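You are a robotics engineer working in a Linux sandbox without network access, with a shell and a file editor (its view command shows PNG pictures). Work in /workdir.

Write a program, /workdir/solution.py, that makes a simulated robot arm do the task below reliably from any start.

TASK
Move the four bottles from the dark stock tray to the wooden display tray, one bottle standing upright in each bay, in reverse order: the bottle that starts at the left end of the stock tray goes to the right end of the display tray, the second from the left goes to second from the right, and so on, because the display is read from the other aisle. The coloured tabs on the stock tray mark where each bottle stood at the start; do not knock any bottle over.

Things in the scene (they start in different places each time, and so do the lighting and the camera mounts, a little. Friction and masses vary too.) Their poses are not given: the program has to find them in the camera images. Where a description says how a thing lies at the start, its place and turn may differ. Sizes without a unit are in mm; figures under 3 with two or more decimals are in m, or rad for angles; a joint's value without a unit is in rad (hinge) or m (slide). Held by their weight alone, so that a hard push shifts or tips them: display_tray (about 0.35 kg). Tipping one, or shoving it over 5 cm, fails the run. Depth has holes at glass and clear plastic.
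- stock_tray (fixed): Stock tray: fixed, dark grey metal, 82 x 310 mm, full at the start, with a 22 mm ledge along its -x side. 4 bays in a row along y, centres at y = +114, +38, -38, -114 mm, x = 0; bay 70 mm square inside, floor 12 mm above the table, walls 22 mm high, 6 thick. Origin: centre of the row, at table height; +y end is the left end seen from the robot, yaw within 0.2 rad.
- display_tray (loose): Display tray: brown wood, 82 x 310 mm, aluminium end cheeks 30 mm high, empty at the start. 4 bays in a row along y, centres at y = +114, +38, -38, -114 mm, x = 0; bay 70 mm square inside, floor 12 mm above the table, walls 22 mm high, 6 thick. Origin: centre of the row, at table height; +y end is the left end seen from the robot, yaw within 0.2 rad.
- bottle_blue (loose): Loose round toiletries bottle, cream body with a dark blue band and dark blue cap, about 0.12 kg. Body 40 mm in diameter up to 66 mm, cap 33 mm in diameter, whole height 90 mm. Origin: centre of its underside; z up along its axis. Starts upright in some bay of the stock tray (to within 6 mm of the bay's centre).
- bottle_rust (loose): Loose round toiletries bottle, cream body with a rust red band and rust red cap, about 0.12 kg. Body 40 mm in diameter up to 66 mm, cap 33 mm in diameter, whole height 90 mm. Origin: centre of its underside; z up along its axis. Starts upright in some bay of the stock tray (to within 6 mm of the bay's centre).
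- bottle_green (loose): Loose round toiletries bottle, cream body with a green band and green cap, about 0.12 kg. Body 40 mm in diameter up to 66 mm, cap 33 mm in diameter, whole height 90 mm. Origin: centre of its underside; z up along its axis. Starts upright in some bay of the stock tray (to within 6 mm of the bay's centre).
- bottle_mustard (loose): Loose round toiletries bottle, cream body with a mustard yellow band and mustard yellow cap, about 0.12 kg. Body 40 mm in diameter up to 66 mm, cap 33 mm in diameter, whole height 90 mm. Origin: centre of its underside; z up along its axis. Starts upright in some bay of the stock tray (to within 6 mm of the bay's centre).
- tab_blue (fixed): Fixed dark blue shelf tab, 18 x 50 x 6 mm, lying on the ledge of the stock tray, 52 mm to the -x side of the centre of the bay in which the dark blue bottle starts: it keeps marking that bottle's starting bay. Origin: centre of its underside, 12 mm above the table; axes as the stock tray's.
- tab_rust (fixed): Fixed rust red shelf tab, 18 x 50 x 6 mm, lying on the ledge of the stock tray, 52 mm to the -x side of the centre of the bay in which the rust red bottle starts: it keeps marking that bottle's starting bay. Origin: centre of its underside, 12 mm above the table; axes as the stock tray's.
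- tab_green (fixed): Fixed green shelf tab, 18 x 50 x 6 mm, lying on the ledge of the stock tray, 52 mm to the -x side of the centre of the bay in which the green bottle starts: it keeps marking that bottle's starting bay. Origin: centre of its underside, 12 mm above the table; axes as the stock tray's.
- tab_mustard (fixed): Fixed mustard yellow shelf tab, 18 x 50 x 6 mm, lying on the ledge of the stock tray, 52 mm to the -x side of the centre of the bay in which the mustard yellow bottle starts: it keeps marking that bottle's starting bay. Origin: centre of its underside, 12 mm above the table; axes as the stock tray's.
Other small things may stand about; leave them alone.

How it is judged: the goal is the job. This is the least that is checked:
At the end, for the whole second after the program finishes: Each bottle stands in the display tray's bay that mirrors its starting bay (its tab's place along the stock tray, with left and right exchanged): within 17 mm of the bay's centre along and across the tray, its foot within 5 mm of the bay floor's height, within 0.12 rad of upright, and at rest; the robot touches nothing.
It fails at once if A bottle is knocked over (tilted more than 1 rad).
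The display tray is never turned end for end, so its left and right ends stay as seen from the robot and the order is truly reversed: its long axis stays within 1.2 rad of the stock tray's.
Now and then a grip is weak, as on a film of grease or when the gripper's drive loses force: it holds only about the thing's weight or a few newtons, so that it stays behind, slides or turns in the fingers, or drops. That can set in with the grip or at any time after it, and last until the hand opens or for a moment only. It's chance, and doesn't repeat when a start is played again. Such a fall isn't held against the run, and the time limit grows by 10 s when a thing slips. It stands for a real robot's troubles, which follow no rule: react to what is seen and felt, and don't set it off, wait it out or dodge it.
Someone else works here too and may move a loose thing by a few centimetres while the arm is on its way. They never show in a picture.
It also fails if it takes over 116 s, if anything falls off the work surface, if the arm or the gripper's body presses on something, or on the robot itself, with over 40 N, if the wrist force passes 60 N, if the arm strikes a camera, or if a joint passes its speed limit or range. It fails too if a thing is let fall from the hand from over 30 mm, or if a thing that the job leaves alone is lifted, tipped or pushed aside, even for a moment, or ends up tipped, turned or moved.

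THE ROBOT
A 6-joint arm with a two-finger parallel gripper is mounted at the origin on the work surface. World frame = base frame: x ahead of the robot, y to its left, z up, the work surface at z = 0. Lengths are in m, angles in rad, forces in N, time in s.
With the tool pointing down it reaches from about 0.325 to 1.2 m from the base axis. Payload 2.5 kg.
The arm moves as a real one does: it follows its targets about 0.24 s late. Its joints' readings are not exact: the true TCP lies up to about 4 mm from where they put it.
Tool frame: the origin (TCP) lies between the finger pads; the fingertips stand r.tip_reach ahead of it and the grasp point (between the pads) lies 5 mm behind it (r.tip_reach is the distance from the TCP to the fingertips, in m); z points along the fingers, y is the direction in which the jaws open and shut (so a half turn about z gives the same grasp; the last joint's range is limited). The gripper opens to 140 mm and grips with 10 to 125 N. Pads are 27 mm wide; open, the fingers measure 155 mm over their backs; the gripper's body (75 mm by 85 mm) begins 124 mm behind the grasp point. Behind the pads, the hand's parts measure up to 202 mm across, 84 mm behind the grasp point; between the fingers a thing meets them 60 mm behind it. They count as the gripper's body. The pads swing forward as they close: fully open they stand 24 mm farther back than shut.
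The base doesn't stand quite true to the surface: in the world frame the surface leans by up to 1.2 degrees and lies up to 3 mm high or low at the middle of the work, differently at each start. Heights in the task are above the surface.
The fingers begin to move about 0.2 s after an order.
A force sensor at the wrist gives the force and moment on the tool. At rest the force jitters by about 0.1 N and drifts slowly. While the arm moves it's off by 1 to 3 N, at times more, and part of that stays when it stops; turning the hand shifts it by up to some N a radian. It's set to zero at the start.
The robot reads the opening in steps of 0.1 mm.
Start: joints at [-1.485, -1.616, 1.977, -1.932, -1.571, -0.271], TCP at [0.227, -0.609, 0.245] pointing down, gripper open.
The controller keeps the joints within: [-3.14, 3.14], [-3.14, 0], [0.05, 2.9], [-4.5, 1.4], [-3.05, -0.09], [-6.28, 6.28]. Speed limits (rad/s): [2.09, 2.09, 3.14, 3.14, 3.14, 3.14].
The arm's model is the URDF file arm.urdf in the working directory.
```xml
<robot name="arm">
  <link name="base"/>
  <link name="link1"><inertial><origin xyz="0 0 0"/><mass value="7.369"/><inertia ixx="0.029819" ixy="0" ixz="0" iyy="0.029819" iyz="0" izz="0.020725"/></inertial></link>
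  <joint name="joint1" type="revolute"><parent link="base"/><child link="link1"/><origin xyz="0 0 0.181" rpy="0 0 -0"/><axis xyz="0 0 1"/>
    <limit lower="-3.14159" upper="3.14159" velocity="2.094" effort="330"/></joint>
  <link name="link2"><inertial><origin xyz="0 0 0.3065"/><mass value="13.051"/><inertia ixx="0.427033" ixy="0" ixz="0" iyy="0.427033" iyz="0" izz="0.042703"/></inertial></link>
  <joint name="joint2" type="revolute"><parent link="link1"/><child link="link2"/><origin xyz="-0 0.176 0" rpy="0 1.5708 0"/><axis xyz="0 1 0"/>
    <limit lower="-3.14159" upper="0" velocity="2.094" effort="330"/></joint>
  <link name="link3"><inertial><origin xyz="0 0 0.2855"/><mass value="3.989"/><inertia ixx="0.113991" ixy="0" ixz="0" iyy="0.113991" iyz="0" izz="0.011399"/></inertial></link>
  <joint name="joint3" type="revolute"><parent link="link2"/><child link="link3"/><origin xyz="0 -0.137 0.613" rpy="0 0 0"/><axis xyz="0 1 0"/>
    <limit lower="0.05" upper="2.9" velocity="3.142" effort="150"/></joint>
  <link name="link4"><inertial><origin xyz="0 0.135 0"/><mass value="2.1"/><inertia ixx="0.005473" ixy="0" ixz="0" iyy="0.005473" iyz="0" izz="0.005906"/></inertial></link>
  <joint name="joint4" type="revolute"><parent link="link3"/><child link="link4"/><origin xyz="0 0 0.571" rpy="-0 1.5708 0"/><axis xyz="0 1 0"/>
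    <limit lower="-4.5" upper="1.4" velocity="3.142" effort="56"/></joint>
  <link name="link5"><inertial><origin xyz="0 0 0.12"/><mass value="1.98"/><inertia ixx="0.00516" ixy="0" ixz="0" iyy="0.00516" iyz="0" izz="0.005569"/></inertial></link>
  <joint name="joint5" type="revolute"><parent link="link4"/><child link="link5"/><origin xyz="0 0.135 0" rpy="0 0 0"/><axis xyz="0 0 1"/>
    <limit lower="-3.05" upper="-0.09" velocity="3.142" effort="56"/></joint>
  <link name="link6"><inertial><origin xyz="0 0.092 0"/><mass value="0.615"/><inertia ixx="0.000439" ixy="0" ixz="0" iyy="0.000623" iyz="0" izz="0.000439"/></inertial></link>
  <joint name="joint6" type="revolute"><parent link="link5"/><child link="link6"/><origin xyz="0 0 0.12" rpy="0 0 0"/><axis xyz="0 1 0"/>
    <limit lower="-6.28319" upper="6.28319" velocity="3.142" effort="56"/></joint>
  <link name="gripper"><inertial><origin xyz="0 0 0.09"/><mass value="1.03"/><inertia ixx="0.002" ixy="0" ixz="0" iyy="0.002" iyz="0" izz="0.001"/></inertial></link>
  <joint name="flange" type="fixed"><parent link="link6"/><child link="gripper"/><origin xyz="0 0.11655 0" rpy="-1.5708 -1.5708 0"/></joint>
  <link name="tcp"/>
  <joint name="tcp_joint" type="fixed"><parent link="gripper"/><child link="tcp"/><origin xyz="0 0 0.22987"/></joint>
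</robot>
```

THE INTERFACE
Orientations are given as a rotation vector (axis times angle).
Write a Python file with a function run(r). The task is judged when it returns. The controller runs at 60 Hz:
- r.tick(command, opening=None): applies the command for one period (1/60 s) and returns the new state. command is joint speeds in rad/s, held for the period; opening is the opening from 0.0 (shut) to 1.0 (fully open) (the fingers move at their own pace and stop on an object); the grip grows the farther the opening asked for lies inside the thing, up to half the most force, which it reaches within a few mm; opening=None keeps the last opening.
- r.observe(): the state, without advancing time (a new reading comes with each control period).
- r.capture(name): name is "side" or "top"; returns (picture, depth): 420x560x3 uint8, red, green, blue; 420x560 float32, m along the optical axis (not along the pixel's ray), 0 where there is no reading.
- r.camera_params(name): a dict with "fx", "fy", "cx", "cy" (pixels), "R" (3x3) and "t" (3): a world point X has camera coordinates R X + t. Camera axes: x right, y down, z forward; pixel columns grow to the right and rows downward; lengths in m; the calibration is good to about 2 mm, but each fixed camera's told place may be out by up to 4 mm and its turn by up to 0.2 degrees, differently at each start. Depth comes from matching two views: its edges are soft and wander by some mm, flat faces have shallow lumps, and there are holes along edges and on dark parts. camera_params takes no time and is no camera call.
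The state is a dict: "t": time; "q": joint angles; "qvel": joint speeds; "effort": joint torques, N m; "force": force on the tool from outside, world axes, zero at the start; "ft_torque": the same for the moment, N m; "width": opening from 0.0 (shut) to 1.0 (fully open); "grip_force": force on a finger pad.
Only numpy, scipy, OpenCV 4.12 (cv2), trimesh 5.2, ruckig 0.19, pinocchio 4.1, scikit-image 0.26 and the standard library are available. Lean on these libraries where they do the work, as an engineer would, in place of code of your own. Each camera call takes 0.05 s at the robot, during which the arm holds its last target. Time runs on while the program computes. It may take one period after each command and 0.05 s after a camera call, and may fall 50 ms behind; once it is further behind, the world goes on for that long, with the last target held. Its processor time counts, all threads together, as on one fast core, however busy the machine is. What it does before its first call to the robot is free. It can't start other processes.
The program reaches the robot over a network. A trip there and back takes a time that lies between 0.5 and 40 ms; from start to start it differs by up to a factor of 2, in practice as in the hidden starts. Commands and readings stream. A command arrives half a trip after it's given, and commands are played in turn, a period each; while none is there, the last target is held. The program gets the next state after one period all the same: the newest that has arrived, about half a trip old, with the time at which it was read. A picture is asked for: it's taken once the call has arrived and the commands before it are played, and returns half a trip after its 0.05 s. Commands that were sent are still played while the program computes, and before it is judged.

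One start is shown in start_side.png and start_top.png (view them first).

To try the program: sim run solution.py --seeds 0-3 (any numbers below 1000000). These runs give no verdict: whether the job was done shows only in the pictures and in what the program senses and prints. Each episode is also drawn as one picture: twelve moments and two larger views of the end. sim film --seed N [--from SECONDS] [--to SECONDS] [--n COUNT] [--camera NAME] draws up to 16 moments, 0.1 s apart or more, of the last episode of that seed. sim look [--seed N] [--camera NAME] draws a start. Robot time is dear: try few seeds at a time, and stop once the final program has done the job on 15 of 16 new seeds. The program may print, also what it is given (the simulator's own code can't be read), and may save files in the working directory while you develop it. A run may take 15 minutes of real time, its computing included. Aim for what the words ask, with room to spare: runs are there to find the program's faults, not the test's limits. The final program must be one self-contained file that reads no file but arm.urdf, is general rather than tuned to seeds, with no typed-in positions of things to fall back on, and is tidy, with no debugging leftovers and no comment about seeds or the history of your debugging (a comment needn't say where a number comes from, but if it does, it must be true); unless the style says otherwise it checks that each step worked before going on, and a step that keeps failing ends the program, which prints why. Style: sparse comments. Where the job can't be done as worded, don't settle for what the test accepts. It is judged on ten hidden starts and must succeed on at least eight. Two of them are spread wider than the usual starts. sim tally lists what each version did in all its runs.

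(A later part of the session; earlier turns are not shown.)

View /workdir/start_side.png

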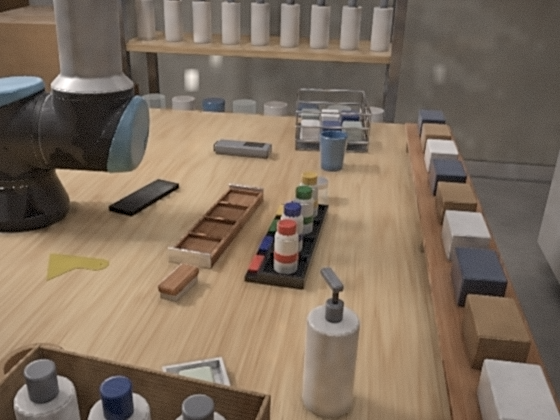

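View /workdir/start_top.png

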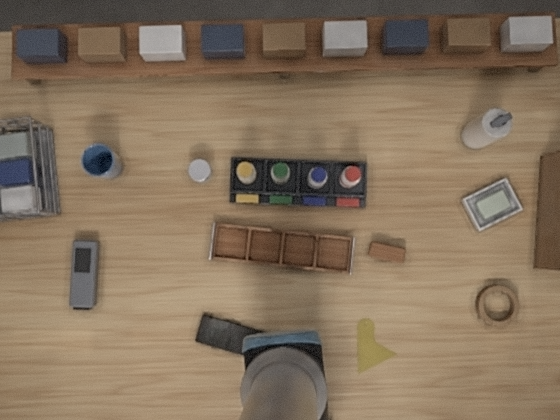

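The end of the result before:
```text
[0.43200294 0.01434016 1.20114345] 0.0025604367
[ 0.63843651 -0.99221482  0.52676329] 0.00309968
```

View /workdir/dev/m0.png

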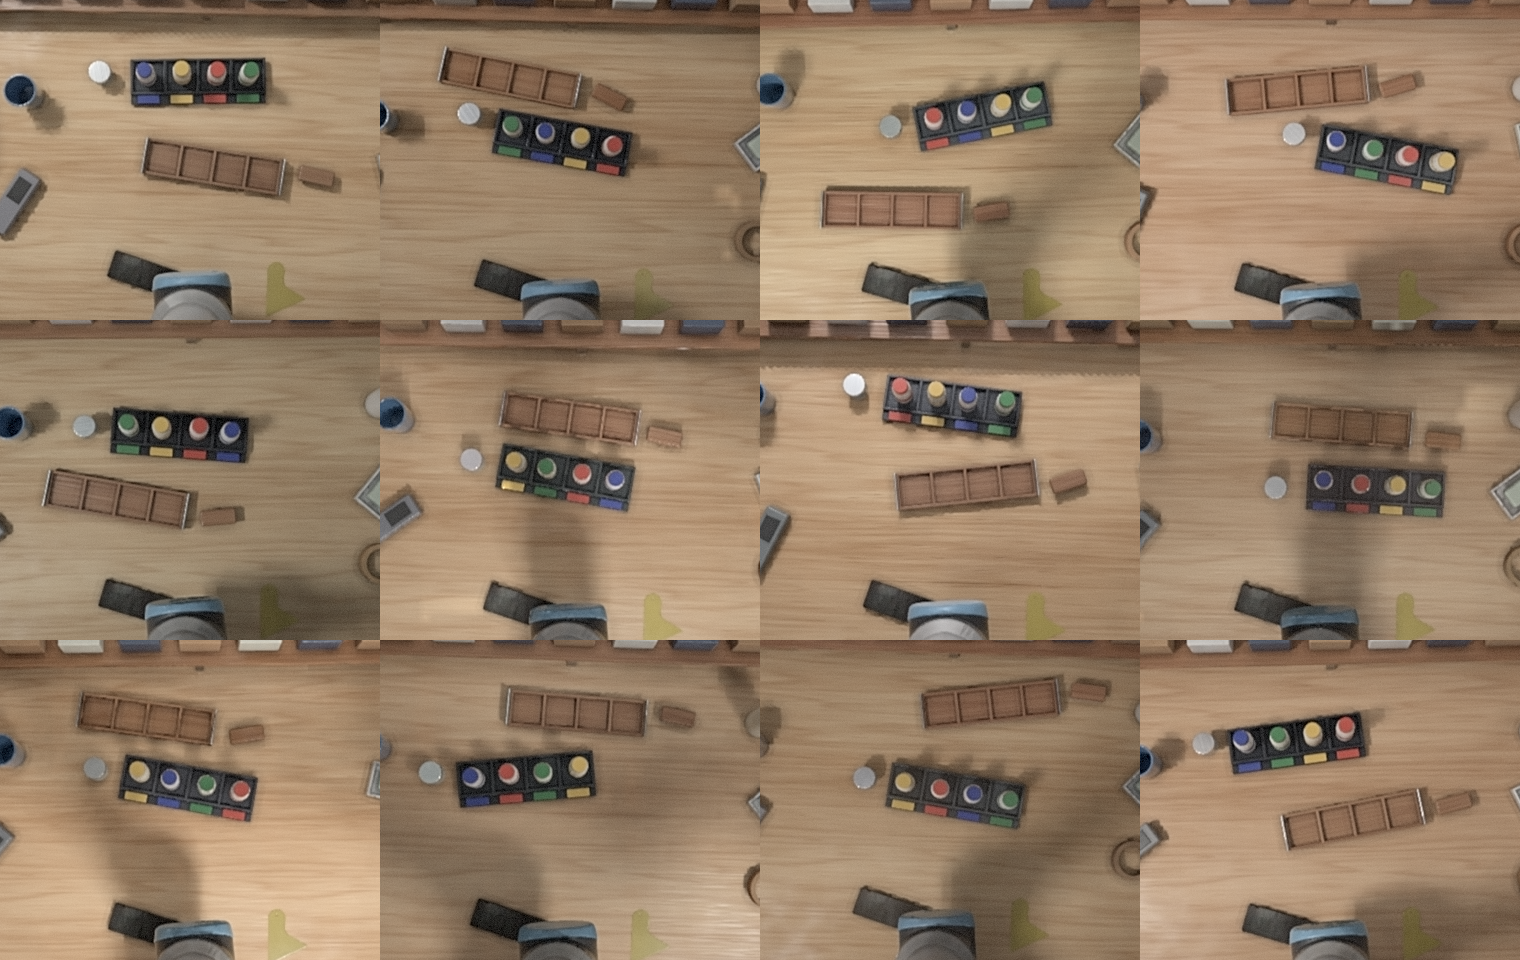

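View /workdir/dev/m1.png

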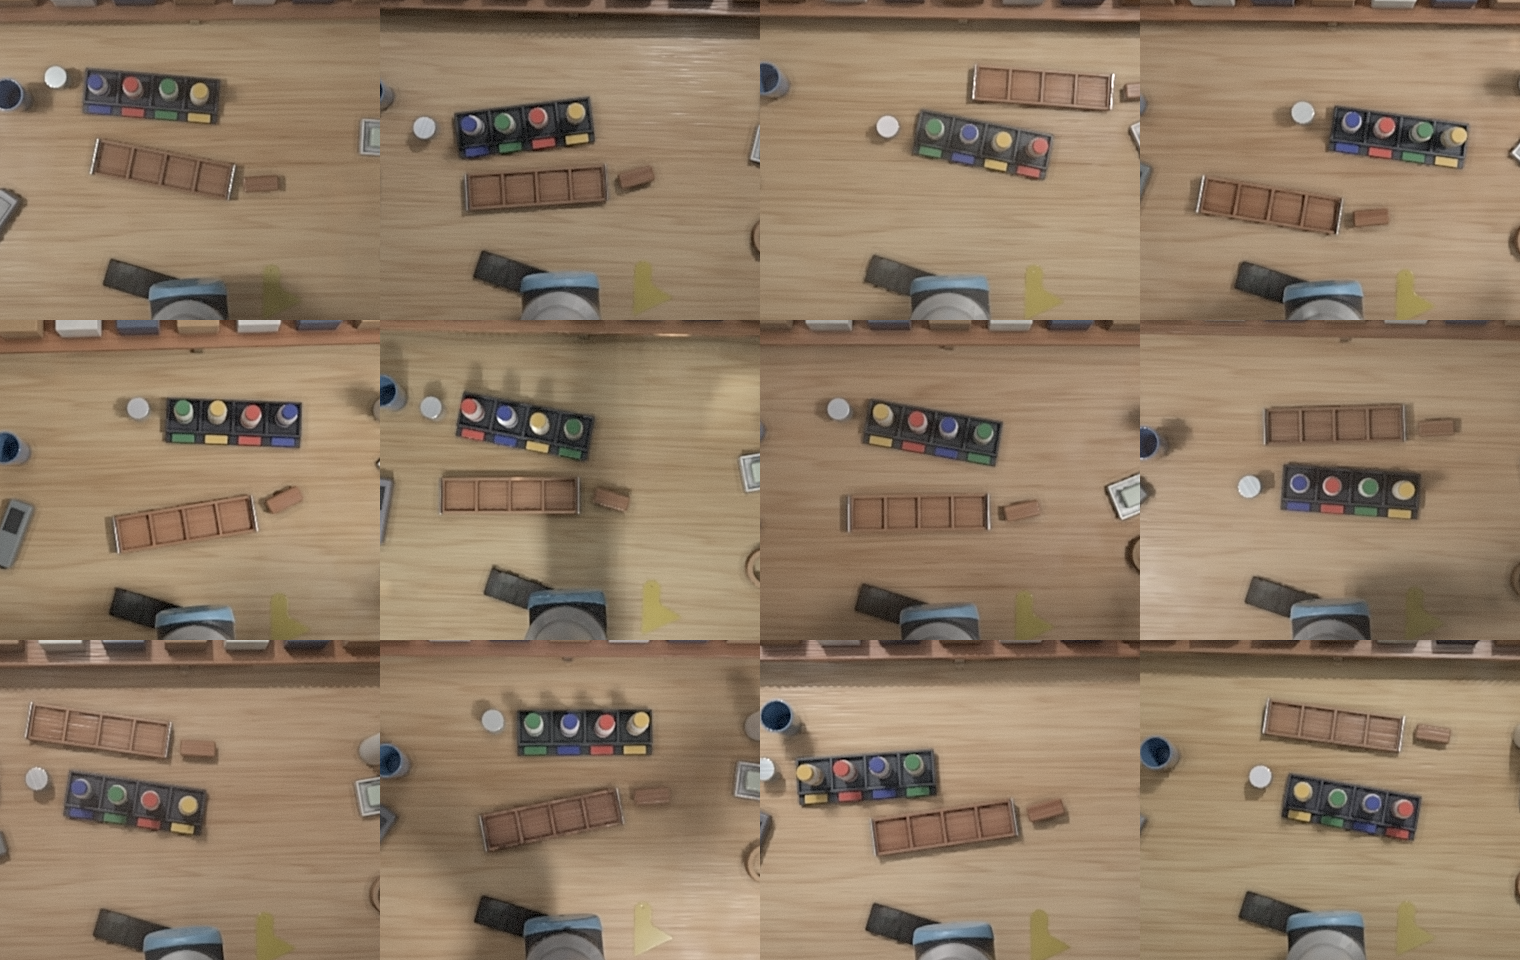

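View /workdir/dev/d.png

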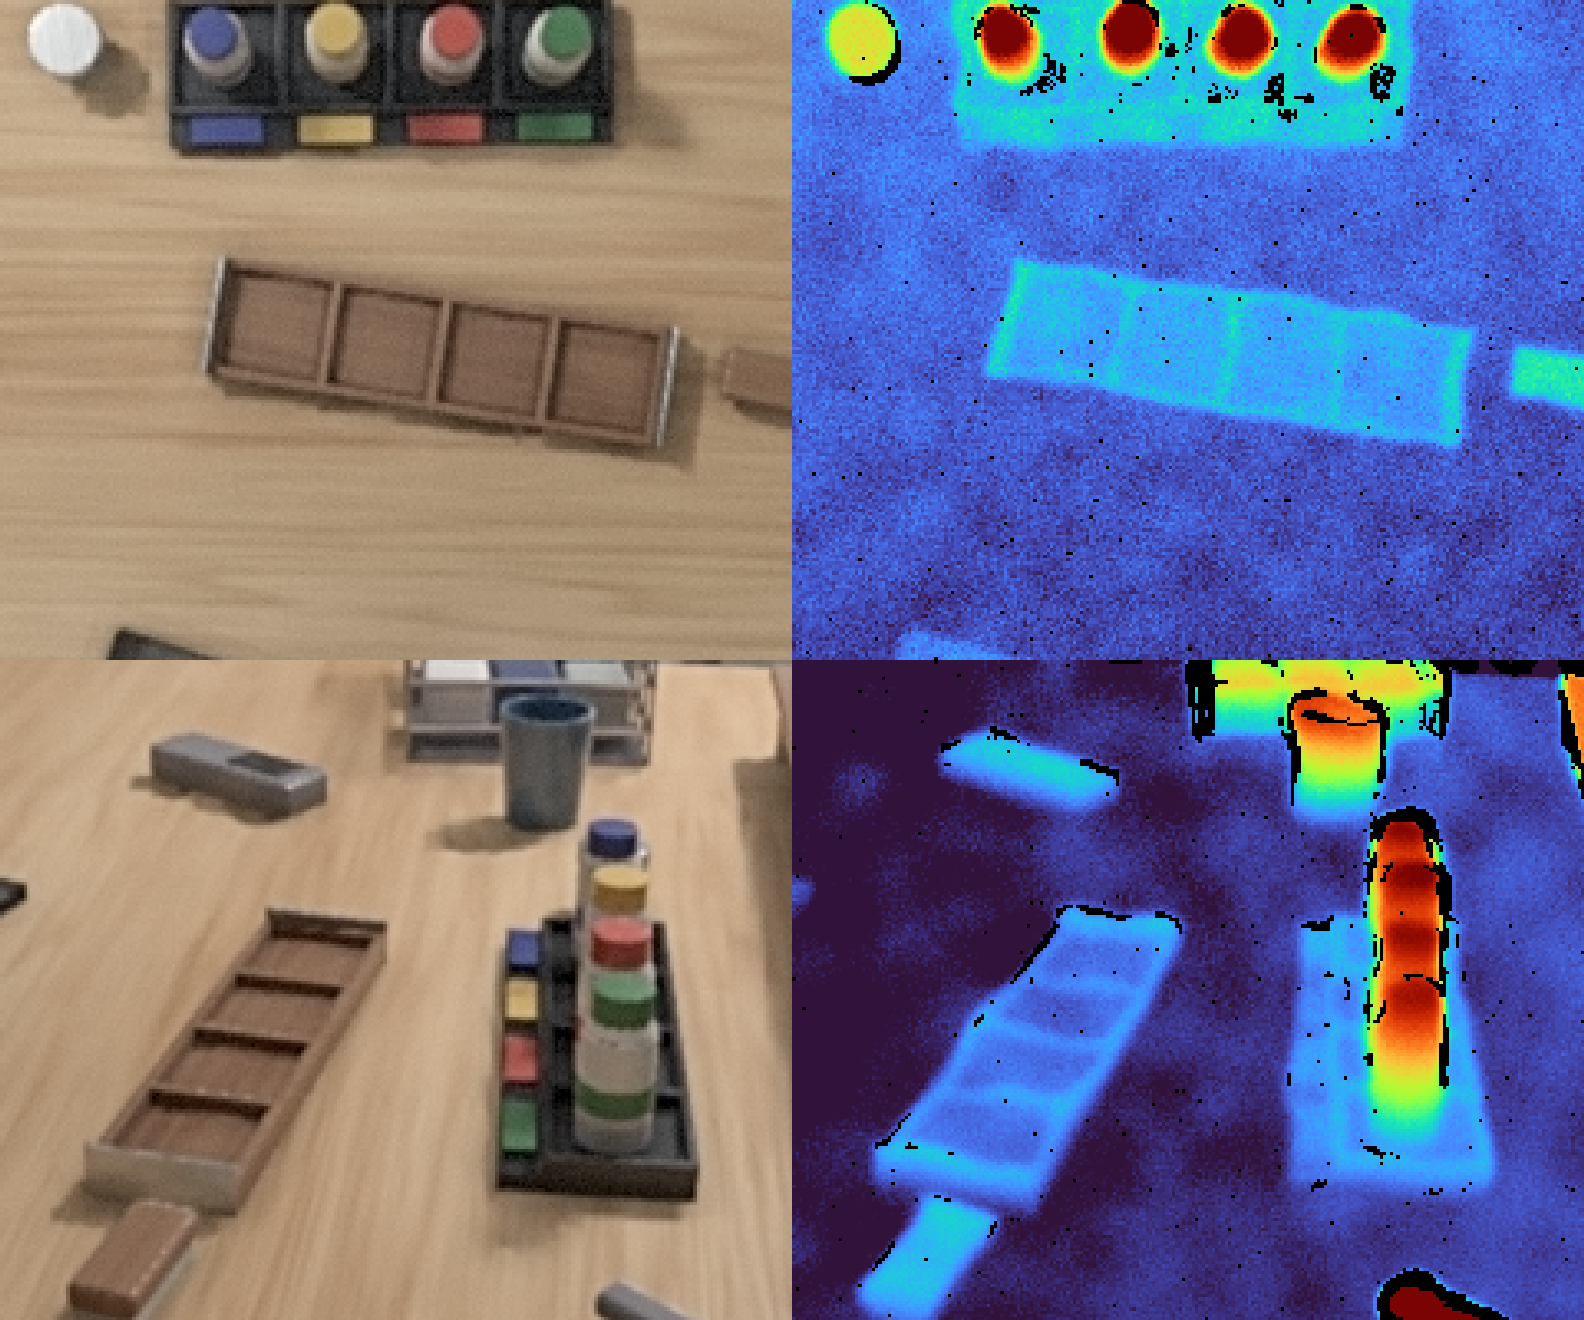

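```bash
cd /workdir; cat > dev/v2.py <<'E'
import pickle,glob,numpy as np,cv2,pinocchio as pin
np.set_printoptions(precision=3,suppress=True,linewidth=200)
m=pin.buildModelFromUrdf('arm.urdf');D=m.createData()
pin.framesForwardKinematics(m,D,np.array([-1.485, -1.616, 1.977, -1.932, -1.571, -0.271]));print(D.oMf[m.getFrameId('tcp')])
F=sorted(glob.glob('dev/g_*.pkl'))
def cloud(dep,p):
    v,u=np.mgrid[:420,:560]
    X=np.dstack([(u-p['cx'])/p['fx']*dep,(v-p['cy'])/p['fy']*dep,dep])
    return (X-p['t'])@p['R']
for f in F:
    d=pickle.load(open(f,'rb'));s=''
    for n in('side','top'):
        im,dep=d[n][0];P=cloud(dep,d[n+'_p'])
        Q=P[(dep>0)&(abs(P[...,0]-.53)<.27)&(abs(P[...,1])<.4)];c=np.zeros(3);A=np.c_[Q[:,0]-.55,Q[:,1],np.ones(len(Q))]
        for tol in(.02,.01,.006,.005,.005):
            k=abs(Q[:,2]-A@c)<tol;c=np.linalg.lstsq(A[k],Q[k,2],rcond=None)[0]
        s+=str(c*1000)
    h=P[...,2]-(c[0]*(P[...,0]-.55)+c[1]*P[...,1]+c[2])
    mk=(h>.085)&(h<.12)&(dep>0)&(abs(P[...,0]-.57)<.2)&(abs(P[...,1])<.32)
    n,l,st,ce=cv2.connectedComponentsWithStats(mk.astype('u1'))
    hsv=cv2.cvtColor(im.astype('f4')/255,cv2.COLOR_RGB2HSV);o=[]
    for i in range(1,n):
        if st[i,4]>100:
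            k=cv2.erode((l==i).astype('u1'),np.ones((7,7)))>0
            if k.any():o.append((*np.median(hsv[k],0)*[1,100,100],np.median(h[k])*1000))
    print(s,*[np.array(x).astype(int) for x in sorted(o)])
E
python dev/v2.py
```

```text
  R =
    0.349278    -0.937019 -0.000189542
   -0.937019    -0.349278 -0.000214341
 0.000134638  0.000252469           -1
  p =   0.22698 -0.609356  0.245293

[19.687  2.286 -6.568][19.583  3.228  3.299] [  5  54  68 100] [ 41  46  75 103] [130  35  45 101] [232  41  56 100]
[ 8.931 15.767 -1.412][ 6.249 14.577  0.76 ] [  5  55  57 104] [ 41  49  64 103] [130  31  42 100] [232  48  44 102]
[-18.751  -1.522  -2.285][-18.557   2.216  -2.313] [  5  54  70 100] [ 41  46  75 101] [127  30  47 104] [231  45  53 101]
[-2.424 14.318  4.22 ][-0.963 12.415 -0.468] [  5  50  69 103] [ 40  43  76 101] [128  31  50 101] [232  47  55 102]
[-1.501 20.001 -1.41 ][-1.597 17.534 -3.863] [  5  56  60 103] [ 42  47  68 101] [130  33  43 101] [231  50  43 100]
[-13.372  -0.973   2.651][-13.177  -4.258   3.018] [  5  52  67 102] [ 40  48  65 101] [127  31  41 102] [232  42  58 103]
[ 8.909 17.107  1.821][10.958 16.232 -6.562] [ 4 46 79 99] [ 39  41  82 102] [129  31  53 102] [233  39  61 101]
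[-13.839   2.619   1.501][-13.878   0.267   2.716] [  6  51  51 101] [ 40  45  65 104] [115  22  45 102] [238  36  38 101]
[ 7.482 -4.197 -1.415][ 5.416 -7.049 -0.481] [  5  55  64 102] [ 40  48  68 100] [126  32  45 100] [232  45  49 103]
[-7.807 -4.77  -3.949][-7.934 -1.836  1.381] [  5  55  60 101] [ 41  47  70 104] [127  34  43 102] [231  48  44 103]
[-15.384   9.776   4.605][-14.891  10.063  -4.186] [  5  53  60 101] [ 40  47  66 101] [123  28  41 101] [234  39  44 102]
[-15.716  -4.27   -1.587][-13.519  -7.655  -2.61 ] [  5  56  68 101] [ 40  48  76 100] [126  32  49 101] [232  45  55 102]
[-15.717   5.248   0.492][-9.857  5.354  5.94 ] [  5  50  63 102] [ 41  46  66 101] [121  26  44 101] [235  35  51 102]
[ 9.73  -9.585 -3.989][ 8.532 -8.686 -0.737] [  4  52  63 100] [ 40  46  71 104] [129  31  45 101] [232  44  48 101]
[-0.854 14.482 -2.888][ 1.317 16.764 -3.404] [  6  43  75 101] [ 40  42  80 101] [120  24  53 102] [235  34  57 102]
[13.312 -9.759  1.969][14.182 -7.745  0.975] [  4  52  75 101] [ 40  40  82 103] [128  27  55 101] [232  45  58 100]
[-0.724 -9.426  2.496][ -3.01  -10.088   3.201] [ 5 52 73 99] [ 41  46  79 103] [129  29  51 106] [231  45  57 100]
[16.84   7.817  5.154][15.61   5.453 -0.941] [  5  54  70 101] [ 41  47  72 103] [129  32  38 102] [231  47  56 101]
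[12.83  10.202  3.066][11.014 11.538 -7.43 ] [  5  53  61 102] [ 40  45  67 102] [127  29  45 103] [233  42  48 102]
[ 5.259 12.938 -0.619][ 2.281 16.974 -3.905] [  5  51  66 100] [ 40  46  70 103] [123  29  45 102] [235  39  51 101]
[-19.018  -8.963  -1.481][-15.926  -6.066   5.563] [  6  49  66 101] [40 45 73 99] [120  23  49 101] [236  33  52 102]
[ 11.906 -14.51   -4.101][  9.62  -15.739   6.556] [  4  52  73 102] [ 40  46  79 100] [129  30  49 102] [232  45  56 102]
[-10.016  -4.823   0.893][-7.653 -4.226  0.635] [  4  48  74 102] [128  29  53 104] [233  39  58 103]
[  3.384 -11.664   2.812][  7.608 -11.527   6.182] [  5  51  71 101] [ 41  46  77 102] [128  32  50 101] [231  44  56 101]
```

```bash
cd /workdir; cat > dev/p.py <<'E'
import cv2
import numpy as np
from scipy import ndimage
from scipy.optimize import least_squares, linear_sum_assignment
from scipy.spatial.transform import Rotation, Slerp

cv2.setNumThreads(1)

BAY_Y = (0.114, 0.038, -0.038, -0.114)
FLOOR, WALL, CHEEK = 0.012, 0.022, 0.030
BODY_R, CAP_R, SHOULDER, TALL = 0.020, 0.0165, 0.066, 0.090
HUES = {"blue": 232, "rust": 5, "green": 127, "mustard": 41}
UP = np.array([0.0, 0.0, 1.0])

AREA_LO, AREA_HI, CELL = np.array([0.22, -0.52]), np.array([0.92, 0.52]), 0.004
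GRID = tuple(np.round((AREA_HI - AREA_LO) / CELL).astype(int))
MIDDLE = np.append((AREA_LO + AREA_HI) / 2, 0.0)


class Failure(Exception):
    pass


def rot2(a):
    return np.array([[np.cos(a), -np.sin(a)], [np.sin(a), np.cos(a)]])


def to_tray(pose, xy):
    return (xy - pose[:2]) @ rot2(pose[2])


def from_tray(pose, xy):
    return pose[:2] + np.asarray(xy) @ rot2(pose[2]).T


def in_area(p):
    return ((p[..., 0] > AREA_LO[0]) & (p[..., 0] < AREA_HI[0] - CELL)
            & (p[..., 1] > AREA_LO[1]) & (p[..., 1] < AREA_HI[1] - CELL))


def rasterise(xy, values):
    """Mean value per cell of the work area, 0 where there is no point."""
    index = np.ravel_multi_index(np.round((xy - AREA_LO) / CELL).astype(int).T, GRID, mode="clip")
    size = GRID[0] * GRID[1]
    mean = np.bincount(index, values, size) / np.maximum(np.bincount(index, minlength=size), 1)
    return mean.reshape(GRID).astype(np.float32)


def table_axes(slope):
    normal = np.array([-slope[0], -slope[1], 1.0])
    return Rotation.align_vectors([normal], [UP])[0].as_matrix()


class Camera:
    """A fixed camera, expressed in the table frame (z = 0 on the work surface)."""

    def __init__(self, r, name):
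        self.r, self.name = r, name
        p = r.camera_params(name)
        self.focal, self.centre = np.array([p["fx"], p["fy"]]), np.array([p["cx"], p["cy"]])
        self.R = np.array(p["R"])
        self.origin = -self.R.T @ np.array(p["t"])
        depth = r.capture(name)[1]
        v, u = np.indices(depth.shape)
        rays = np.dstack([(np.dstack([u, v]) - self.centre) / self.focal, np.ones(depth.shape)])
        points = (self.origin + depth[..., None] * (rays @ self.R))[::3, ::3]
        points = points[in_area(points) & (depth[::3, ::3] > 0)]
        A = np.c_[points[:, :2] - MIDDLE[:2], np.ones(len(points))]
        self.plane = np.zeros(3)
        for band in (0.025, 0.012, 0.007, 0.005, 0.005):
            near = abs(points[:, 2] - A @ self.plane) < band
            self.plane = np.linalg.lstsq(A[near], points[near, 2], rcond=None)[0]
        axes = table_axes(self.plane)
        self.origin = (self.origin - MIDDLE - self.plane[2] * UP) @ axes + MIDDLE
        self.R = self.R @ axes
        self.rays = (rays @ self.R).astype(np.float32)

    def project(self, points):
        c = (points - self.origin) @ self.R.T
        return c[..., :2] / c[..., 2:] * self.focal + self.centre

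    def ray(self, pixel):
        return np.append((pixel - self.centre) / self.focal, 1.0) @ self.R

    def look(self):
        return View(self, *self.r.capture(self.name))


class View:
    def __init__(self, camera, picture, depth):
        self.camera, self.picture, self.depth = camera, picture, depth
        self.xyz = camera.origin.astype(np.float32) + depth[..., None] * camera.rays
        self.valid = (depth > 0) & in_area(self.xyz)

    def low_points(self):
        return self.xyz[self.valid & (self.xyz[..., 2] < CHEEK + 0.008)]


def tray_model(ledge):
    """Height of a tray on a 1 mm grid about its origin, blurred as the depth is."""
    x, y = np.mgrid[-100:101, -210:211] * 0.001
    height = WALL * ((abs(x) <= 0.041) & (abs(y) <= 0.155))
    for bay in BAY_Y:
        height[(abs(x) <= 0.035) & (abs(y - bay) <= 0.035)] = FLOOR
    if ledge:
        height[(x < -0.041) & (x >= -0.063) & (abs(y) <= 0.155)] = FLOOR
        for bay in BAY_Y:
            height[(abs(x + 0.052) <= 0.009) & (abs(y - bay) <= 0.025)] = FLOOR + 0.006
    else:
        height[(abs(x) <= 0.041) & (abs(y) > 0.155) & (abs(y) <= 0.159)] = CHEEK
    return ndimage.gaussian_filter(height, 3.0)


STOCK, DISPLAY = tray_model(True), tray_model(False)


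def model_height(model, local):
    return ndimage.map_coordinates(model, [local[..., 0] * 1000 + 100, local[..., 1] * 1000 + 210],
                                   order=1, mode="nearest")


def on_tray(pose, xy, margin, ledge=False):
    local = to_tray(pose, xy)
    return ((local[..., 0] > -0.041 - 0.022 * ledge - margin) & (local[..., 0] < 0.041 + margin)
            & (abs(local[..., 1]) < 0.157 + margin))


def search_tray(points, yaws, near=None):
    """Coarse pose of the raised patch that best matches a tray's footprint."""
    raised = rasterise(points[:, :2], np.clip((points[:, 2] - 0.006) / 0.004, -1, 1))
    offsets = np.dstack(np.mgrid[-35:36, -50:51]) * CELL
    cells = np.dstack(np.indices(GRID)) * CELL + AREA_LO
    allowed = None if near is None else (np.linalg.norm(cells - near[:2], axis=2) < 0.09).astype(np.uint8)
    best = []
    for yaw in yaws:
        pose = np.array([0.0, 0.0, yaw])
        kernel = 2.0 * on_tray(pose, offsets, 0.0) - on_tray(pose, offsets, 0.018)
        score = cv2.filter2D(raised, -1, kernel.astype(np.float32), borderType=cv2.BORDER_CONSTANT)
        _, peak, _, (j, i) = cv2.minMaxLoc(score, allowed)
        best.append((peak, *cells[i, j], yaw))
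    return np.array(max(best)[1:])


def fit_tray(points, model, pose):
    """Refined pose, and the share of the nearby points that agree with it."""
    points = points[on_tray(pose, points[:, :2], 0.02, model is STOCK)].astype(float)
    if len(points) < 300:
        return pose, 0.0
    points = points[::1 + len(points) // 5000]

    def misfit(p):
        return model_height(model, to_tray(p, points[:, :2])) - points[:, 2]

    fit = least_squares(misfit, pose, loss="cauchy", f_scale=0.005, x_scale=[1, 1, 10], xtol=1e-4, max_nfev=20)
    return fit.x, np.mean(abs(fit.fun) < 0.007)


def find_trays(view):
    points, found = view.low_points(), []
    for _ in range(2):
        pose = search_tray(points, np.arange(-0.5, 0.51, 0.05))
        found.append((np.median(view.picture[view.valid & on_tray(pose, view.xyz[..., :2], 0.0)]), *pose))
        points = points[~on_tray(pose, points[:, :2], 0.022)]
    stock, display = (np.array(f[1:]) for f in sorted(found))
    stock[:2] = from_tray(stock, [0.011, 0.0])
    return fit_tray(view.low_points(), STOCK, stock), fit_tray(view.low_points(), DISPLAY, display)
E
cat > dev/t1.py <<'E'
import sys;sys.path.insert(0,'dev')
from p import *
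import pickle,glob,time
np.set_printoptions(precision=1,suppress=True,linewidth=200)
class R:
    def __init__(s,f):s.d=pickle.load(open(f,'rb'));s.i=0
    def camera_params(s,n):return s.d[n+'_p']
    def capture(s,n):s.i+=1;return s.d[n][s.i%3]
acc=[];tiles=[]
for f in sorted(glob.glob('dev/g_*.pkl')):
    r=R(f);t0=time.time();top=Camera(r,'top');side=Camera(r,'side');t1=time.time()
    v=top.look();(S,qs),(D,qd)=find_trays(v);t2=time.time()
    s=side.look();P=s.low_points();P=P[~on_tray(S,P[:,:2],.008,True)]
    c=search_tray(P,D[2]+np.arange(-.3,.31,.05),D);D2,q2=fit_tray(P,DISPLAY,c);t3=time.time()
    S2,_=fit_tray(s.low_points(),STOCK,S)
    print(S*1000,D*1000,'%.2f %.2f %.2f'%(qs,qd,q2),(D2-D)*1000,(S2-S)*1000,'%.2f %.2f %.2f'%(t1-t0,t2-t1,t3-t2))
    row=[];hh=[]
    for T in(S,D):
        g=np.dstack(np.mgrid[70:-70:-1,180:-180:-1])*.001
        uv=top.project(np.dstack([from_tray(T,g),np.full(g.shape[:2],.02)])).astype('f4')
        im=cv2.remap(v.picture,uv,None,1)[...,::-1].copy();hh.append(cv2.remap(np.where(v.valid,v.xyz[...,2],np.nan),uv,None,0))
        for b in BAY_Y:cv2.rectangle(im,(int(180-b*1000-35),35),(int(180-b*1000+35),105),(0,255,0))
        row.append(im)
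    tiles.append(np.vstack(row));acc.append(np.hstack(hh))
h=cv2.applyColorMap(np.clip(np.nanmedian(acc,0)/.035*255,0,255).astype('u1'),cv2.COLORMAP_TURBO)
cv2.imwrite('dev/d.png',np.vstack([np.hstack(tiles[i*4:i*4+4]) for i in range(3)]+[cv2.resize(h,None,fx=2,fy=2)]))
E
OMP_NUM_THREADS=1 python dev/t1.py
```

View /workdir/dev/d.png

```text
[682.5  15.   25.5] [ 476.7  -23.3 -132.3] 0.92 0.97 0.86 [-0.1  3.6  3.1] [2.1 3.8 5.9] 0.04 0.15 0.04
[ 562.8   20.5 -169.1] [ 700.   143.2 -180. ] 0.94 0.97 0.89 [ -6.1   2.1 -10.1] [-5.1  1.5  8.2] 0.03 0.14 0.05
[620.  -58.9 176.9] [397.3 148.7 -38.1] 0.92 0.96 0.86 [ 3.8 -9.7 -4.1] [ 2.1 -8.9  7.2] 0.03 0.14 0.05
[ 523.3 -125.6 -195.8] [669.6  76.5  96.5] 0.92 0.96 0.92 [-7.6 -4.5 -2.1] [-4.4 -2.3  3.7] 0.03 0.14 0.05
[613.5  29.8 -92.1] [ 456.8  173.8 -188.6] 0.93 0.97 0.85 [-3.4  3.2  2.5] [-3.5 -0.1  3. ] 0.02 0.13 0.05
[ 531.7   31.1 -172.4] [ 657.3   24.  -127.8] 0.94 0.96 0.89 [-1.5  0.1  7. ] [-2.9 -0.3  5.8] 0.03 0.14 0.05
[ 689.1   25.6 -108.1] [497.5 -10.1 137.3] 0.92 0.96 0.93 [-4.8  0.9 -0.9] [ -4.5   1.  -10.9] 0.03 0.15 0.05
[ 501.4 -101.1  -51.7] [639.6 -24.2 -69.2] 0.93 0.96 0.92 [ 0.2  4.  -0.2] [ 0.1  3.  12. ] 0.02 0.14 0.05
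[ 547.4   27.8 -185.8] [ 699.2  125.1 -151.3] 0.94 0.95 0.90 [ 1.7  4.4 20.8] [ 0.8  4.8 -6.8] 0.03 0.13 0.05
[563.7  97.8 106.9] [706.4 -16.1 -49.9] 0.93 0.97 0.95 [-2.6  0.1  4.6] [-3.4 -0.7  4.1] 0.03 0.14 0.05
[ 507.6  -15.  -152. ] [711.9 -88.3 117.8] 0.93 0.97 0.94 [-3.5  4.4 31. ] [-3.5  3.9 25.4] 0.03 0.13 0.04
[661.1  84.8 103.7] [468.4 -40.5 165.3] 0.92 0.96 0.93 [-10.6   0.2   8.4] [-10.    1.2  -4.9] 0.03 0.13 0.04
[663.6 100.6 -96.3] [ 484.1   76.  -202.4] 0.92 0.98 0.86 [-7.6  1.  11.3] [-7.5  2.4 10.8] 0.04 0.13 0.05
[570.3 110.2 143.6] [422.7  78.7  94.6] 0.93 0.97 0.91 [-1.2 -2.6 -0.7] [-0.5 -2.   2.6] 0.03 0.13 0.05
[ 546.6  -47.5 -179.1] [ 668.9 -183.5  -64.9] 0.94 0.95 0.93 [-3.5 -1.1  9.8] [ -2.9  -3.7 -10.1] 0.03 0.13 0.05
[ 573.5 -154.7 -126.1] [ 407.6  138.1 -157.5] 0.93 0.97 0.86 [-10.2   0.4  20.8] [-6.3  2.3 -4.5] 0.02 0.14 0.05
[660.7 -81.7 -69. ] [418.4  35.  139.3] 0.92 0.97 0.89 [-3.1 -0.2  8.5] [-0.8  2.3 13. ] 0.03 0.13 0.05
[ 620.5  131.2 -175.4] [450.2 163.   27.8] 0.92 0.96 0.89 [-4.7  0.5  2.3] [ -4.1   3.  -10.9] 0.03 0.14 0.05
[ 639.1   41.4 -181.1] [442.6  74.2  14.5] 0.92 0.97 0.92 [-3.4 -9.8  2.9] [-6.4 -8.2 12.3] 0.03 0.14 0.05
[481.7 -16.3 -52.9] [622.2  24.6  45.1] 0.93 0.97 0.90 [-0.9 -3.9  1.2] [-1.2 -2.2  2.6] 0.03 0.13 0.05
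[ 528.7  120.9 -158.9] [ 682.3  200.6 -150.5] 0.94 0.97 0.90 [ -9.1  -4.5 -12.1] [ -6.3  -4.2 -11. ] 0.03 0.14 0.05
[662.  -40.2   0.8] [451.2  35.4 199. ] 0.92 0.98 0.91 [-0.4  3.7 -4.4] [-0.7  4.7 15.5] 0.03 0.14 0.05
[571.1 213.6  58.5] [445.4  38.3 125. ] 0.92 0.98 0.91 [-3.3 -1.2 19.9] [-3.4 -1.5  4.5] 0.03 0.12 0.05
[ 487.7  -42.8 -152.3] [ 665.     2.6 -116.8] 0.93 0.97 0.94 [-7.9 -0.4 -0.9] [-6.9 -0.6  2. ] 0.03 0.14 0.05
```

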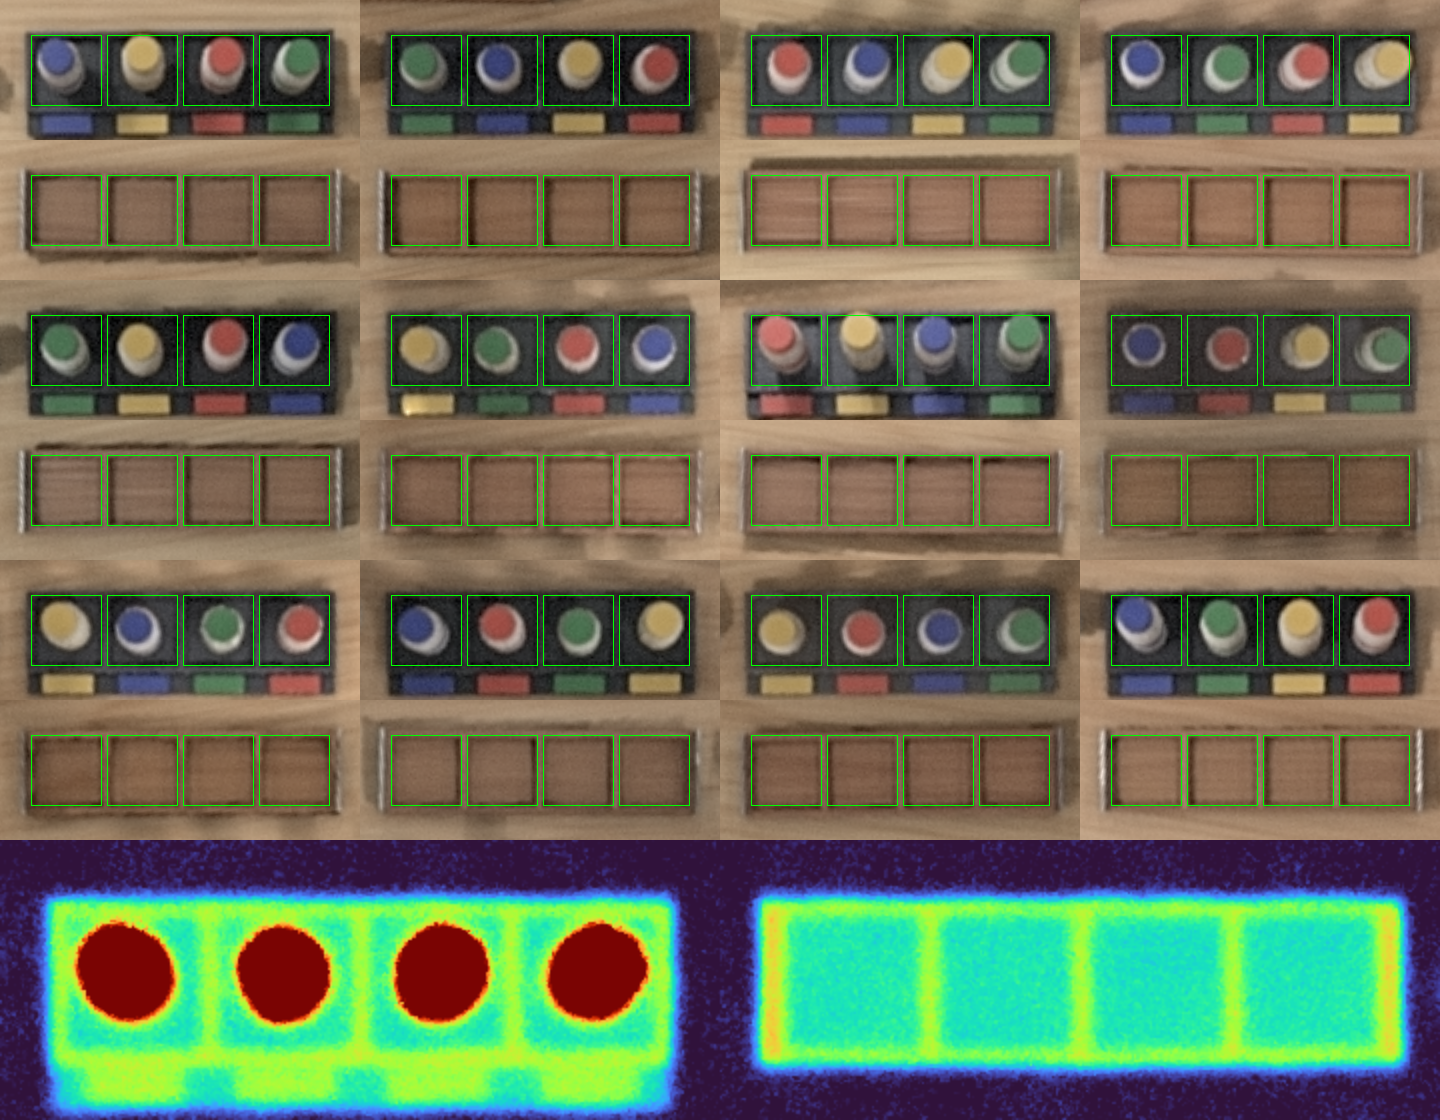

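```bash
cd /workdir; sed -i 's/^HUES = .*/COLOURS = {"blue": (232, 0.43), "rust": (5, 0.52), "green": (127, 0.30), "mustard": (41, 0.47)}/' dev/p.py; cat >> dev/p.py <<'E'


def colour_distance(pixels, name):
    hsv = cv2.cvtColor(pixels.reshape(-1, 1, 3).astype(np.float32) / 255, cv2.COLOR_RGB2HSV)[:, 0]
    hue, saturation = COLOURS[name]
    return abs(hsv[:, 1] * np.exp(1j * np.radians(hsv[:, 0] - hue)) - saturation) / saturation + (hsv[:, 2] < 0.1)


def read_tabs(view, stock):
    """Bottle names by stock bay, left to right."""
    local, cost = to_tray(stock, view.xyz[..., :2]), []
    for bay in BAY_Y:
        tab = view.picture[view.valid & (abs(local[..., 0] + 0.052) < 0.006) & (abs(local[..., 1] - bay) < 0.018)]
        cost.append([np.median(colour_distance(tab, name)) for name in COLOURS])
    bays, names = linear_sum_assignment(cost)
    if np.sort(np.array(cost)[bays, names])[-2] > 0.6:
        raise Failure("cannot read the tabs on the stock tray")
    return [list(COLOURS)[k] for k in names]


def cap_blobs(view, name, region):
    """Pixel masks of the patches in the region that have a cap's colour, largest first."""
    mask = np.zeros(region.shape, np.uint8)
    if region.any():
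        mask[region] = colour_distance(view.picture[region], name) < (0.35 if name == "mustard" else 0.55)
    mask = cv2.morphologyEx(mask, cv2.MORPH_CLOSE, np.ones((2, 2)))
    mask = cv2.morphologyEx(mask, cv2.MORPH_OPEN, np.ones((4, 4)))
    _, labels, stats, _ = cv2.connectedComponentsWithStats(mask, connectivity=4)
    area = stats[:, cv2.CC_STAT_AREA]
    return [labels == k for k in np.argsort(-area) if k and area[k] > 50]
E
python - <<'E'
s=open('/workdir/dev/p.py').read()
s=s.replace("    mask = cv2.morphologyEx(mask, cv2.MORPH_CLOSE, np.ones((2, 2)))\n    mask = cv2.morphologyEx(mask, cv2.MORPH_OPEN, np.ones((4, 4)))\n","    mask = cv2.morphologyEx(cv2.medianBlur(mask, 3), cv2.MORPH_OPEN, np.ones((5, 5)))\n")
open('/workdir/dev/p.py','w').write(s)
E
cat > dev/t2.py <<'E'
exec(open('dev/t1.py').read().split('acc=')[0])
tiles=[];E=[]
for f in sorted(glob.glob('dev/g_*.pkl')):
    r=R(f);top=Camera(r,'top');side=Camera(r,'side')
    v=top.look();(S,qs),(D,qd)=find_trays(v);s=side.look();S2,_=fit_tray(s.low_points(),STOCK,S)
    o=read_tabs(v,S);line=''
    a=v.picture[...,::-1].copy();b=s.picture[...,::-1].copy();e=[]
    for n in o:
        B=cap_blobs(v,n,v.valid&(v.xyz[...,2]>.06)&on_tray(S,v.xyz[...,:2],.03))[0]
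        px=np.argwhere(B).mean(0)[::-1];ray=top.ray(px);p=top.origin+ray*(.095-top.origin[2])/ray[2]
        a[B^ndimage.binary_erosion(B)]=(255,0,255)
        reg=s.valid&(np.linalg.norm(s.xyz-p,axis=2)<.07)&(s.xyz[...,2]>.065)
        Bs=cap_blobs(s,n,reg)
        if not Bs:line+=' none';continue
        C=Bs[0];b[C^ndimage.binary_erosion(C)]=(255,0,255)
        px=np.argwhere(C).mean(0)[::-1];ray=side.ray(px);p2=side.origin+ray*(.09-side.origin[2])/ray[2]
        p3=np.median(s.xyz[C],0)
        line+=f' {n[0]} {B.sum()} {C.sum()} {(to_tray(S,p[:2])-[0,BAY_Y[o.index(n)]])*1000} {(p2-p)[:2]*1000-(S2-S)[:2]*1000}'
        e.append([*((p2-p)[:2]-(S2-S)[:2]),*((p3-p)-[*(S2-S)[:2],0])])
    print(line);E+=e
    c=top.project(np.append(S[:2],.09)).astype(int);c2=side.project(np.append(S[:2],.07)).astype(int)
    tiles.append(cv2.resize(np.hstack([np.rot90(a[c[1]-30:c[1]+30,c[0]-75:c[0]+75]),b[c2[1]-75:c2[1]+75,c2[0]-35:c2[0]+35]]),None,fx=2,fy=2,interpolation=0))
print(np.mean(E,0)*1000,np.std(E,0)*1000)
cv2.imwrite('dev/d.png',np.vstack([np.hstack(tiles[i*6:i*6+6]) for i in range(4)]))
E
OMP_NUM_THREADS=1 python dev/t2.py
```

View /workdir/dev/d.png

```text
 b 160 91 [-0.8  2.1] [-0.9  8.7] m 199 89 [-0.2 -2.9] [ 0.4 23.3] r 196 285 [-2.5 -2.7] [-1.2 17.6] g 165 102 [-2.7  1.8] [ 0.6 18.7]
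 none none m 174 163 [ 1.6 -1.9] [4.1 1.1] r 196 254 [-3.2  2.2] [4.3 0.2]
 r 161 175 [-3.4 -4. ] [2.2 5.2] b 159 150 [ 0.3 -2.1] [-1.1 10.5] m 146 108 [-2.7 -2.3] [ 3.6 18.7] g 165 138 [-1.   2.7] [ 1.2 19.1]
 b 164 84 [3.9 3.8] [0.  5.6] none r 186 320 [ 0.8 -0.6] [2.8 2.4] m 191 51 [ 2.9 -2.4] [ 7.8 15.1]
 none m 158 148 [-5.2 -1.7] [6.3 8.7] r 194 275 [ 0.4 -6.3] [ 3.9 17.7] b 131 106 [-4.4  3.3] [4.2 7.3]
 m 164 107 [-3.2 -3.7] [6.1 0. ] none r 202 162 [-0.7  1.5] [3.5 1.5] b 158 95 [-0.3  3.3] [ 1.  13.9]
 r 193 140 [-3.  -2.9] [ 4.1 -1.9] m 179 184 [ 0.7 -3.1] [ 2.3 13.5] b 116 71 [-4.4  3.6] [ 4.9 18.5] g 170 92 [ 0.2 -3.3] [ 1.4 23.2]
 b 136 81 [3.7 1.4] [1.5 3.8] r 200 256 [ 0.3 -2.5] [2.3 2.7] m 175 232 [ 4.  -1.7] [-0.5  6.3] g 150 129 [-0.8 -1.6] [-0.5 18. ]
 m 162 132 [ 2.1 -3.3] [4.1 5.7] none none r 185 274 [-1.7 -1. ] [2.8 1.3]
 b 168 59 [-2.4 -0.6] [-0.6 10. ] r 198 164 [-1.4 -2.3] [0.8 7. ] g 162 60 [-4.6 -0. ] [-2.8 16.6] m 180 198 [ 2.6 -2.9] [0.3 5.3]
 m 160 149 [-3.2  0.2] [3.6 4.2] r 183 234 [-4.1 -2.5] [3.8 5.4] none none
 none none m 176 204 [-3.5 -2.3] [-2.   7.8] r 171 320 [-3.7  0.1] [-1.1 14.4]
 none r 199 163 [-3.2 -0.5] [4.8 7.9] none m 181 62 [-3.8  3.4] [ 3.3 17.4]
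 b 165 97 [ 1.3 -2.4] [ 0.6 12. ] g 169 94 [-4.1  2.3] [ 2.5 17. ] r 183 165 [-2.6  3.6] [-0.5  5.6] m 184 170 [-1.5 -1.4] [4.3 8.8]
 g 143 120 [-4.2 -3.6] [3.9 4.9] b 131 151 [-1.6 -3.7] [4.1 5.4] m 156 260 [-3.9 -0.4] [1.8 4. ] r 192 294 [-1.7 -3.1] [2.8 0.6]
 b 153 154 [2.  0.4] [1.9 1.5] r 169 232 [-1.6  5.4] [ 4.1 -1.5] g 177 257 [ 1.5 -2. ] [0.5 3.2] m 172 371 [-1.5  3.1] [ 2.2 -0.8]
 g 170 87 [ 1.8 -0.3] [-2.4  4.9] m 187 206 [3.6 2.2] [1.3 3.9] r 202 260 [-5.   3.6] [3.2 2.8] b 150 252 [0.7 0.6] [2.  4.1]
 r 205 81 [-2.8  1.6] [-0.5 -0.7] b 142 108 [-2.4 -3. ] [2.3 9.6] m 137 97 [-3.2 -1.2] [-2.7 10.2] g 171 56 [-1.3  0.1] [ 2.7 18. ]
 m 189 102 [-0.  -0.4] [ 5.  -5.1] r 176 169 [-3.7 -5.3] [7.2 2.4] b 151 137 [-1.2  1.7] [4.5 5.2] g 147 134 [-1.3  1.2] [3.6 8.1]
 none r 179 191 [0.1 4.8] [2.  3.9] none m 178 83 [ 0.3 -0.1] [-0.8 15.8]
 b 164 59 [ 0.4 -0.3] [ 3.1 10. ] none r 206 203 [-5.6  0.1] [4.5 2.8] none
 g 154 105 [-1.9  1.4] [2.5 4.4] b 172 166 [-1.3 -1.4] [0.6 7.4] r 175 231 [-3.5 -1.8] [2.7 4.4] m 166 233 [ 1.1 -1.4] [0.4 2.2]
 m 202 71 [-5.9 -2.3] [-1.2 12.1] r 211 172 [-1.5 -3.4] [-2.6 23.6] none none
 m 156 100 [ 0.2 -0.7] [ 4.1 -0.8] g 155 130 [-0.8 -1.6] [5.2 4.6] b 148 173 [ 2.  -0.9] [3.7 4.8] r 198 252 [0.4 4.9] [ 5.3 -0.7]
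[ 2.1  7.8  3.3 -8.7  1.2] [2.4 6.8 2.7 4.  2.6]
```

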